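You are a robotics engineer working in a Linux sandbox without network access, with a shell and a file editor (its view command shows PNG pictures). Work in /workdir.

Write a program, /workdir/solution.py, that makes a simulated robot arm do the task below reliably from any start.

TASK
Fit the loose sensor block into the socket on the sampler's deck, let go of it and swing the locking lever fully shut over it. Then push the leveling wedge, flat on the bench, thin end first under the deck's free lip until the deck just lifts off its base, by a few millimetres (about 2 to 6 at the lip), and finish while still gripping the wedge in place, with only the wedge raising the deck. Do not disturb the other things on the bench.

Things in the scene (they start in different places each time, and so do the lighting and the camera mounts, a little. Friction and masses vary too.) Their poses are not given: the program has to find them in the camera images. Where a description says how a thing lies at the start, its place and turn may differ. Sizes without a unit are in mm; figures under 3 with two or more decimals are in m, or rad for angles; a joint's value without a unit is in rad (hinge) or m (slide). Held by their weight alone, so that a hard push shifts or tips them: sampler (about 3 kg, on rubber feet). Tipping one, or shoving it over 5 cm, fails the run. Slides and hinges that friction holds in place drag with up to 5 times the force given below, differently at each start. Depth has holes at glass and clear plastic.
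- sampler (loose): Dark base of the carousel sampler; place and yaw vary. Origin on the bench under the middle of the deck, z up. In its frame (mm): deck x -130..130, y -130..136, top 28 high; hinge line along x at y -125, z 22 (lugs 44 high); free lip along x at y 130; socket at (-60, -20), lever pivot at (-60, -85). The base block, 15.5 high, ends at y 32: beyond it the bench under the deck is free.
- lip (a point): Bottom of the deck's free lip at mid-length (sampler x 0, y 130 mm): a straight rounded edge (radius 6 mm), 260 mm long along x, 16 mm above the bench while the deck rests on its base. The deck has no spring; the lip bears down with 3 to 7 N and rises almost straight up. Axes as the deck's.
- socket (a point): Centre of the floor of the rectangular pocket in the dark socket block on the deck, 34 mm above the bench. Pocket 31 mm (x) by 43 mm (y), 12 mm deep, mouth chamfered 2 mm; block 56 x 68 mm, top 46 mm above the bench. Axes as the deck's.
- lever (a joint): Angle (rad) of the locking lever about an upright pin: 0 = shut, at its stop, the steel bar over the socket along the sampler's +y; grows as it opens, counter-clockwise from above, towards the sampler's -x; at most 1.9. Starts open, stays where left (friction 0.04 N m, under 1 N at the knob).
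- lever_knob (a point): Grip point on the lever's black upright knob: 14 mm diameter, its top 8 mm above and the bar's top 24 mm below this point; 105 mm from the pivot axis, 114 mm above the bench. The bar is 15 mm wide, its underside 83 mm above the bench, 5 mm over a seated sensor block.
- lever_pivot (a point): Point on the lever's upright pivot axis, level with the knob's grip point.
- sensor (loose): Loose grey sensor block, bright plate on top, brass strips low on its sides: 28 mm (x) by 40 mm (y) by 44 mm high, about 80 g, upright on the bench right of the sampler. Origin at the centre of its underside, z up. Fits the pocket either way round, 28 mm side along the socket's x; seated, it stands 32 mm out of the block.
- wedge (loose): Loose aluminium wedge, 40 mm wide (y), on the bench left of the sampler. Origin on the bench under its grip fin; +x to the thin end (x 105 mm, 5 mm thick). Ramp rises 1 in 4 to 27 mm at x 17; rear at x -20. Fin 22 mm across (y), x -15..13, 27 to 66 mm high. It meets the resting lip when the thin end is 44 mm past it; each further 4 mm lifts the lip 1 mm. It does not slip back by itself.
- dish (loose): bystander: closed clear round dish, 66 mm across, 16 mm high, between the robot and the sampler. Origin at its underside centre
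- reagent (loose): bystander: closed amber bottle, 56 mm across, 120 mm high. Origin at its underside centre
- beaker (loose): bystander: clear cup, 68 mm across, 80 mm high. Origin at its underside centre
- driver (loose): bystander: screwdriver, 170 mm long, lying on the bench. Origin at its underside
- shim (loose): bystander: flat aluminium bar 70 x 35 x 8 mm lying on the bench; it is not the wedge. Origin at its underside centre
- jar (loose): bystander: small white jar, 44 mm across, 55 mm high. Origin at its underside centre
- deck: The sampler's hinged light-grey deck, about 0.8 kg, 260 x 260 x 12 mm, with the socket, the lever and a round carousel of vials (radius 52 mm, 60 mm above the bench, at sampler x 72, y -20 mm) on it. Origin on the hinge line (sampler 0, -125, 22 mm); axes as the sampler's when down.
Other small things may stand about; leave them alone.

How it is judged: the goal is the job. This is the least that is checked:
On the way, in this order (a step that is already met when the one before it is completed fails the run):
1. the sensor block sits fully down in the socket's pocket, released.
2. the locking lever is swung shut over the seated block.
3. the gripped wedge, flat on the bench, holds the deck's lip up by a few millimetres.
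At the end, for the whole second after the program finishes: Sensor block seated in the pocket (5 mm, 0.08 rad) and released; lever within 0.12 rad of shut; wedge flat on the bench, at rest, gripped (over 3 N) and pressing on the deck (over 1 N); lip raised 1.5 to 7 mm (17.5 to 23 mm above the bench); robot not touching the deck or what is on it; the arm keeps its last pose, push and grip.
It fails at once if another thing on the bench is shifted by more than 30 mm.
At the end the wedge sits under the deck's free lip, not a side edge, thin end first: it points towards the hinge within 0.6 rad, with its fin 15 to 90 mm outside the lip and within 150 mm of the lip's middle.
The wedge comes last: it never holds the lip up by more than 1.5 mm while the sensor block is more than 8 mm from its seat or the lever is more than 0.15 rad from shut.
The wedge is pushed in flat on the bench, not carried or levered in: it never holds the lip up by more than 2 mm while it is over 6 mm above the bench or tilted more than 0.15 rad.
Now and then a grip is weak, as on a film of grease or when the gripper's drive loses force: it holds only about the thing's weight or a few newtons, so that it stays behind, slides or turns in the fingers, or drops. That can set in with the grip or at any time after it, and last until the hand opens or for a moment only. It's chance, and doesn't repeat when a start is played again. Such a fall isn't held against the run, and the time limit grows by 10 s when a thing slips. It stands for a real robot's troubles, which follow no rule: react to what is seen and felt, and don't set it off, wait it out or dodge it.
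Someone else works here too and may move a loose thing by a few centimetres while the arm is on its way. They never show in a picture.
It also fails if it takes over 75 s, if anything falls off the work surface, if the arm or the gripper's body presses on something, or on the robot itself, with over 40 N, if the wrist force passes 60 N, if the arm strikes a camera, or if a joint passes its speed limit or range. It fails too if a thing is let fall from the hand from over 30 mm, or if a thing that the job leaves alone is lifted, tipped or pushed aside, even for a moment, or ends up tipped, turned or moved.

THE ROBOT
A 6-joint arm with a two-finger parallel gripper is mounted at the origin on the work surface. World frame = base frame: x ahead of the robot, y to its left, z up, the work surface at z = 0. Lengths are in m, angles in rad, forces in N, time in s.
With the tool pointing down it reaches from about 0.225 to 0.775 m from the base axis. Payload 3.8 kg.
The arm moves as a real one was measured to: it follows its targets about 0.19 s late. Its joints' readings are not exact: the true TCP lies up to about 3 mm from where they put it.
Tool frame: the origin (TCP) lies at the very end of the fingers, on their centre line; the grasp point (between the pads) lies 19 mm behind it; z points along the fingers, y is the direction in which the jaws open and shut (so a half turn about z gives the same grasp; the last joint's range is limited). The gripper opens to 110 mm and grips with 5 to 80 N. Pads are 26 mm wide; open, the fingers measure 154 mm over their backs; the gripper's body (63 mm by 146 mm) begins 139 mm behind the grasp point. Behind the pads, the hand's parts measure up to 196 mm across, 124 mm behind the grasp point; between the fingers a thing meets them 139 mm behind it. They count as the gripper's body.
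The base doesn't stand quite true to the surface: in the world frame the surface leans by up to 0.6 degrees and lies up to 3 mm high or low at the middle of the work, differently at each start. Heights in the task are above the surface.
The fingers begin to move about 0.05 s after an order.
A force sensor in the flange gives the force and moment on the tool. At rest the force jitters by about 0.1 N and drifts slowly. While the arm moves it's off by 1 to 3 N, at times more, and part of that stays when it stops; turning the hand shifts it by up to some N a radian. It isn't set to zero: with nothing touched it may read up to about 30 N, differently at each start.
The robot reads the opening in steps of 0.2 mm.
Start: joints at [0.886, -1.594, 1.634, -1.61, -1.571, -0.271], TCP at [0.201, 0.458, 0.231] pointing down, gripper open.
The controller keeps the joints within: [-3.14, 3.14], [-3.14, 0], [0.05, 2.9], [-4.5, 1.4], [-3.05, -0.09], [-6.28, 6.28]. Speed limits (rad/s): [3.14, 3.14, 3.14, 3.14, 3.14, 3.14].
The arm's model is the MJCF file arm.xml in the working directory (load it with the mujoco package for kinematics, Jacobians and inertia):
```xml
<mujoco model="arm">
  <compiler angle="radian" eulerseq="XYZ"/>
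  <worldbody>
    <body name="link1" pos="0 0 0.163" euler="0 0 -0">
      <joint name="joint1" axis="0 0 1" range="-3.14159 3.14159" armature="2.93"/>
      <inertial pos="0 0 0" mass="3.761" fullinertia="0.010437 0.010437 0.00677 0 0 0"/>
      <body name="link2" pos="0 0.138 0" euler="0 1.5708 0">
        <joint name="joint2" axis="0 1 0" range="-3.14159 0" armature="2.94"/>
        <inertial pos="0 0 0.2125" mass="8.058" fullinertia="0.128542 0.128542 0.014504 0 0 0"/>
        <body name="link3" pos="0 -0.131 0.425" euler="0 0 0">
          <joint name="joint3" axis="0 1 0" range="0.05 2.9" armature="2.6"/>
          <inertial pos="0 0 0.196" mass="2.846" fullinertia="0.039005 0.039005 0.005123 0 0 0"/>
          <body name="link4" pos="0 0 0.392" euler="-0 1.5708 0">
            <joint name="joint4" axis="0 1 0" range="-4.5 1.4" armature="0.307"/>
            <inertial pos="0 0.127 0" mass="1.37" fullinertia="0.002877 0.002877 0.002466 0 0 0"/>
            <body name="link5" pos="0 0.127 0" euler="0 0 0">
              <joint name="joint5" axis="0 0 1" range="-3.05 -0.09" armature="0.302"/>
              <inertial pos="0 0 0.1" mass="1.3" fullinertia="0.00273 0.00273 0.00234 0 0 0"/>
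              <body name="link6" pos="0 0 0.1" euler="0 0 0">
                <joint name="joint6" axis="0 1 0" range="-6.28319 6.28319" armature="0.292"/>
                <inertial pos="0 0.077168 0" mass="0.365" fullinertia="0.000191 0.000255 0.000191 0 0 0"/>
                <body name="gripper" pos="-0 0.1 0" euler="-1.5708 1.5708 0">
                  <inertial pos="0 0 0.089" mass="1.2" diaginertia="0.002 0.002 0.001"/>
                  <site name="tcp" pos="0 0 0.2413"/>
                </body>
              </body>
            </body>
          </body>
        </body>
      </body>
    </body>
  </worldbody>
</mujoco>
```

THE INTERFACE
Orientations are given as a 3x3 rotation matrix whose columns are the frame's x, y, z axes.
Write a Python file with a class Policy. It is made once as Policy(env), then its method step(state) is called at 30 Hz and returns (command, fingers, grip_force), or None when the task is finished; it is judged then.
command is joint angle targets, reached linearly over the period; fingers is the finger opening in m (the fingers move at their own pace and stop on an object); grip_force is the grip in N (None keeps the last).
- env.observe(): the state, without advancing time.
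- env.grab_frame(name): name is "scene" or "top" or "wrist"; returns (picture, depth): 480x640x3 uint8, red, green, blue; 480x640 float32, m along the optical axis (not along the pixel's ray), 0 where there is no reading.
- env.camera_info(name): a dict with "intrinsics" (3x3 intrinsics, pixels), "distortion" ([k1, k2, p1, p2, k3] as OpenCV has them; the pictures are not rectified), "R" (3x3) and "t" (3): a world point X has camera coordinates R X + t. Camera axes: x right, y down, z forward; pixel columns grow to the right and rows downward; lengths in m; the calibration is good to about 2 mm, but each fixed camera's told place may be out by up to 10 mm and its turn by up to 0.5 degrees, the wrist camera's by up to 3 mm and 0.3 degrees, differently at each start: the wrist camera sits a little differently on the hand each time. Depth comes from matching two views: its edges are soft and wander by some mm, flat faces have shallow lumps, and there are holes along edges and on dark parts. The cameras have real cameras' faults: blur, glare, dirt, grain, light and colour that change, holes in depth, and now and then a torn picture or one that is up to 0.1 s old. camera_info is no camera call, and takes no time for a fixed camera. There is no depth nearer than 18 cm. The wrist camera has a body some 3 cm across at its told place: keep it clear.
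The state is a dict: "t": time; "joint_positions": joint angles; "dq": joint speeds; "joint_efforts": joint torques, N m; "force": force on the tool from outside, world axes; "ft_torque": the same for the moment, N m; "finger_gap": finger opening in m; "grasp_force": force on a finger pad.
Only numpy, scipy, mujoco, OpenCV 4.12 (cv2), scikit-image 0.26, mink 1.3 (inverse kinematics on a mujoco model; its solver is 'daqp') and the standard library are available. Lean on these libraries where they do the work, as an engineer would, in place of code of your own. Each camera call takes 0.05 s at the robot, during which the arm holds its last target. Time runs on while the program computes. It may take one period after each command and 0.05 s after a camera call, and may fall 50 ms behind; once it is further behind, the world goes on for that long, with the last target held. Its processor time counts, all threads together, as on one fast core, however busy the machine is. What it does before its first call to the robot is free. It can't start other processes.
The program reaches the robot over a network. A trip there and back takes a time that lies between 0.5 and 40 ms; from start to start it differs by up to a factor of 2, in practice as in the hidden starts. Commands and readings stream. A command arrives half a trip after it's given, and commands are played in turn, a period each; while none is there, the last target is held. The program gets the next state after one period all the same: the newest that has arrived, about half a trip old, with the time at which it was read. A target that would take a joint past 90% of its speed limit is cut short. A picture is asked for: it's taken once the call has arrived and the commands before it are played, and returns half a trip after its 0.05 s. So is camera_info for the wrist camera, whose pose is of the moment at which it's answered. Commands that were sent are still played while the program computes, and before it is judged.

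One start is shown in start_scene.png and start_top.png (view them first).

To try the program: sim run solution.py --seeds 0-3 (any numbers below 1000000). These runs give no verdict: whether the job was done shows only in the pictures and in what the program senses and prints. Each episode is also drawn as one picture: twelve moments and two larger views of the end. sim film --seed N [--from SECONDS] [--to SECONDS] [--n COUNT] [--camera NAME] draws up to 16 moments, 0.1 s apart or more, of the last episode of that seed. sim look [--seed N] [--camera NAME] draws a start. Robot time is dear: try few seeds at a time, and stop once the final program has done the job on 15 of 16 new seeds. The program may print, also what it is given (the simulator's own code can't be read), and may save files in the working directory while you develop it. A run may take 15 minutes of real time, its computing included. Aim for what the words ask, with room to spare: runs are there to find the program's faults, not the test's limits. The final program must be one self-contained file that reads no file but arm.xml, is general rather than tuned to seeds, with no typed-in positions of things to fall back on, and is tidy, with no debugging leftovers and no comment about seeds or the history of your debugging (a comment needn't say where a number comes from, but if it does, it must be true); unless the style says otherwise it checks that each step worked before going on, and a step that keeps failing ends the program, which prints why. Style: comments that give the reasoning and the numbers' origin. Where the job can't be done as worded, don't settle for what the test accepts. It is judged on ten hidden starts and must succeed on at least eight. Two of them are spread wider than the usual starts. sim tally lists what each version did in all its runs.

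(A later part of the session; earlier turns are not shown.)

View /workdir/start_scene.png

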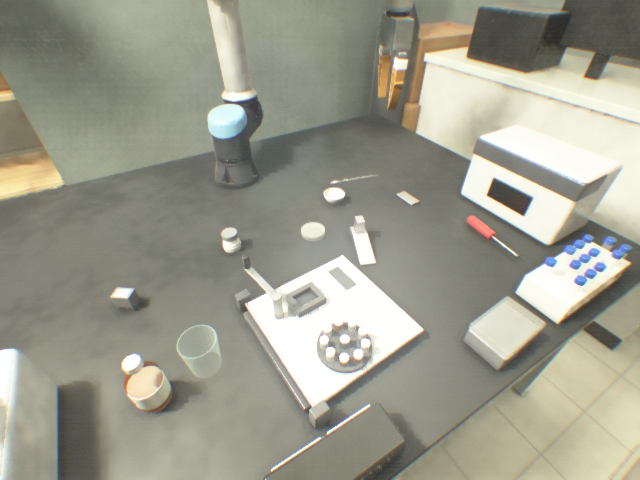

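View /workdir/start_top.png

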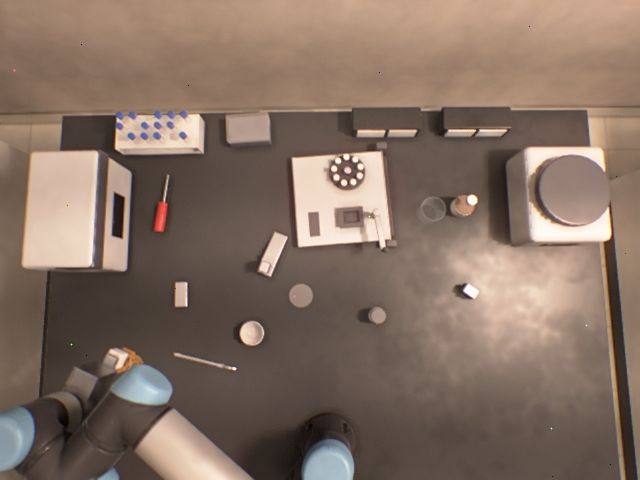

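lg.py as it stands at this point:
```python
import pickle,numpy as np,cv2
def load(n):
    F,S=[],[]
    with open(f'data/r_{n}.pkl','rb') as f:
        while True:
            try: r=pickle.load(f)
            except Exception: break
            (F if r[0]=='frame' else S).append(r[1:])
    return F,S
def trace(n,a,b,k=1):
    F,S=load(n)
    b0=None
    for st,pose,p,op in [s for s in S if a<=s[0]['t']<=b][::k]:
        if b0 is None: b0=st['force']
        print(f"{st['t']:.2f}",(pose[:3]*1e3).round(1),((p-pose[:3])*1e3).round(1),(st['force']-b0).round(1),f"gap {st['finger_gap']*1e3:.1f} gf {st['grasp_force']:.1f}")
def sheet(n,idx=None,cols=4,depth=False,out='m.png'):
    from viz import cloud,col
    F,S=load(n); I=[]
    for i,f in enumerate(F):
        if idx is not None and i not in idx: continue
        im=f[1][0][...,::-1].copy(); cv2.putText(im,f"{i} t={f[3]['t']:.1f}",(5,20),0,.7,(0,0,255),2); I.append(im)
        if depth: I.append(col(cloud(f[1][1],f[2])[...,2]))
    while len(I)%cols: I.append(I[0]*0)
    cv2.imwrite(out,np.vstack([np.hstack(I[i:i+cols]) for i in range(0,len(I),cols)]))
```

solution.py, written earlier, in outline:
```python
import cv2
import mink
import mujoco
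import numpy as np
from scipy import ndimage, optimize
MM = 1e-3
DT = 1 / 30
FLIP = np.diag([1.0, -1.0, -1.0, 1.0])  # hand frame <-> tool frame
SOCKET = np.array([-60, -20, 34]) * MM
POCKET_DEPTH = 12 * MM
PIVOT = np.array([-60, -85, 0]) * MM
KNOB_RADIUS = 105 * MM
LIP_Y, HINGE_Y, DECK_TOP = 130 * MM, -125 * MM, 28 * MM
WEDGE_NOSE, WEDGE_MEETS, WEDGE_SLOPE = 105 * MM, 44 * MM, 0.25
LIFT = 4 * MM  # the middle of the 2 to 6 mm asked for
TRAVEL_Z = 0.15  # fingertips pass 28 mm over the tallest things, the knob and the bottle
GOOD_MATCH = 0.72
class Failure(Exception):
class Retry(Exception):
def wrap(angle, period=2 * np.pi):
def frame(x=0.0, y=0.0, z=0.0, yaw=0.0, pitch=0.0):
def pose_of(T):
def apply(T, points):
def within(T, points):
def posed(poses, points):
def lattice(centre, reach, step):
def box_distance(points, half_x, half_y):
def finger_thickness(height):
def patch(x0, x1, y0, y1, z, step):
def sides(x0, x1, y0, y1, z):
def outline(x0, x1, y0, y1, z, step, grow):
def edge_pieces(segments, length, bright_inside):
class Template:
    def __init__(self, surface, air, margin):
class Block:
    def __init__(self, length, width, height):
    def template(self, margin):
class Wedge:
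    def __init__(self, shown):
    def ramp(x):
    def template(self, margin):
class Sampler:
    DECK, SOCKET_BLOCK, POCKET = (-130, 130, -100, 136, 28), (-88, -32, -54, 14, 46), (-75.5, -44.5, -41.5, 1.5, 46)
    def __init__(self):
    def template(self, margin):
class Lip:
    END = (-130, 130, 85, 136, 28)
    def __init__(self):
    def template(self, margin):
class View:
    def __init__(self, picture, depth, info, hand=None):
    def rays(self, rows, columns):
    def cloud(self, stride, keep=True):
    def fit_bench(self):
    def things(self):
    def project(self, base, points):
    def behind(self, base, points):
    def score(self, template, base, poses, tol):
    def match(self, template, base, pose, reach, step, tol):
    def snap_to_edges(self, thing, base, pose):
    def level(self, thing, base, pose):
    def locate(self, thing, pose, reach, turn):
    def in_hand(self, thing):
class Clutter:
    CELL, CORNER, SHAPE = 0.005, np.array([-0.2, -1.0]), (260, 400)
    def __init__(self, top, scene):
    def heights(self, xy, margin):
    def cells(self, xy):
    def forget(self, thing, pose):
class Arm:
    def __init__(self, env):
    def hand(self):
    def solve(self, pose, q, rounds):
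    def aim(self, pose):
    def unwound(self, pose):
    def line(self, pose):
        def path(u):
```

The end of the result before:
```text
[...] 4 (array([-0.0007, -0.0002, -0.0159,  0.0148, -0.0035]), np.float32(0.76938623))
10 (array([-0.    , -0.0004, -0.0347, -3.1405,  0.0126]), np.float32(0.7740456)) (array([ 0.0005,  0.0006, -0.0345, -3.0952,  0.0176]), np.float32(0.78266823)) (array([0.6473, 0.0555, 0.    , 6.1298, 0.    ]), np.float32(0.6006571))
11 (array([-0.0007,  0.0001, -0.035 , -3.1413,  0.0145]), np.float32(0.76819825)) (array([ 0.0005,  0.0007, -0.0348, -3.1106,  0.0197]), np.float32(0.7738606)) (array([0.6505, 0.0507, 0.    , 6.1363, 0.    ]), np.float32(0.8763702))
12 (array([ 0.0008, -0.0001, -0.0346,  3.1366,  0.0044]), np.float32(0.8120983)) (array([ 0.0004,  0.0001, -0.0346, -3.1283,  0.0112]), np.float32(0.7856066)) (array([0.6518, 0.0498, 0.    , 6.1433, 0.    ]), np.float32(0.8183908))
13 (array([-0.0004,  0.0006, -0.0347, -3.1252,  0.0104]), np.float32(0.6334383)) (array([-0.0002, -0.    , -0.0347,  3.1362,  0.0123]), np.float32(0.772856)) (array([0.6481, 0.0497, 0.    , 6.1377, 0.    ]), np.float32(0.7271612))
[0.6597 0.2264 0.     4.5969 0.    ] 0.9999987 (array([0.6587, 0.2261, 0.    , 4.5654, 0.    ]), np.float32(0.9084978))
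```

```bash
cd /workdir; cat > t7.py <<'E'
from lg import *
import solution
from solution import *
np.set_printoptions(suppress=True,precision=2,linewidth=200)
U,W,Wr,Sa,L=Block(40,28,44),Wedge(105),Wedge(36),Sampler(),Lip()
def views(n): return [View(*f[1],f[2],f[4]) for f in load(n)[0] if f[0]=='wrist']
ls=optimize.least_squares
def spy(f,x0,**k):
    r=ls(f,x0,**k)
    if len(x0)==3: print('  x0',x0,'x',r.x,r.status,r.nfev,r.fun)
    return r
optimize.least_squares=spy
V=views('380915'); R=[]
def draw(v,th,base,p):
    im=cv2.resize(v.picture[130:370,270:430,::-1],None,fx=4,fy=4,interpolation=cv2.INTER_CUBIC); u,w,_=v.project(base@frame(*p),th.edges[:,0])
    for a,b in zip(u,w): cv2.circle(im,(int((a-270+.5)*4),int((b-130+.5)*4)),2,(0,0,255),-1)
    R.append(im)
for i in (3,5): p,s=V[i].in_hand(U); draw(V[i],U,V[i].hand,p)
p,s=V[15].in_hand(W); draw(V[15],W,V[15].hand,p)
V[9].locate(Sa,np.array([.581,-.144,0,.033,0]),.048,.2)
cv2.imwrite('m.png',np.hstack(R))
E
python t7.py
```

View /workdir/m.png

```text
  x0 [ 0.5  -1.   -0.08] x [ 0.42 -1.39 -0.09] 1 5 [-0.16 -0.06  0.04  0.39 -0.01 -0.16  0.19  0.75  0.7   0.31  0.01  0.36  0.46  0.31  0.29 -0.02  0.17  0.04  0.38  0.58 -0.71  0.75 -0.27 -0.02 -0.12 -0.06]
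  x0 [ 0.5  -1.   -0.06] x [ 0.18 -1.29 -0.05] 1 5 [-0.06  0.14  0.09  0.29 -0.26 -0.56 -0.36  0.53  0.23  0.46  0.41  0.36  0.31  1.17  0.87  0.02  0.42  0.57 -1.12 -0.53 -0.43 -0.33  0.72  1.02  0.82 -0.1  -0.09  0.07]
  x0 [ 0.5  -0.5  -0.01] x [ 0.77 -0.65 -0.01] 1 5 [ 0.27  0.31  0.34  0.38  0.42  0.46  0.    0.54  0.08  0.62  0.66  0.34  0.38  0.42  0.46  0.5   0.54  0.08  0.12  0.16  0.19  0.23  0.3  -0.05 -0.01  0.04  0.08 -0.04  0.04]
  x0 [-1.  -0.5  0. ] x [-0.82 -0.43 -0.  ] 1 5 [ 0.5   0.29  0.57  0.85  0.88 -0.89 -0.61 -0.33 -0.04  0.24  0.52 -0.55  0.61  0.59  0.58  0.57  0.55  0.62  0.6   0.34  0.32  0.06  0.05  0.45  0.89  0.13  0.93  0.06  0.02 -0.04]
```

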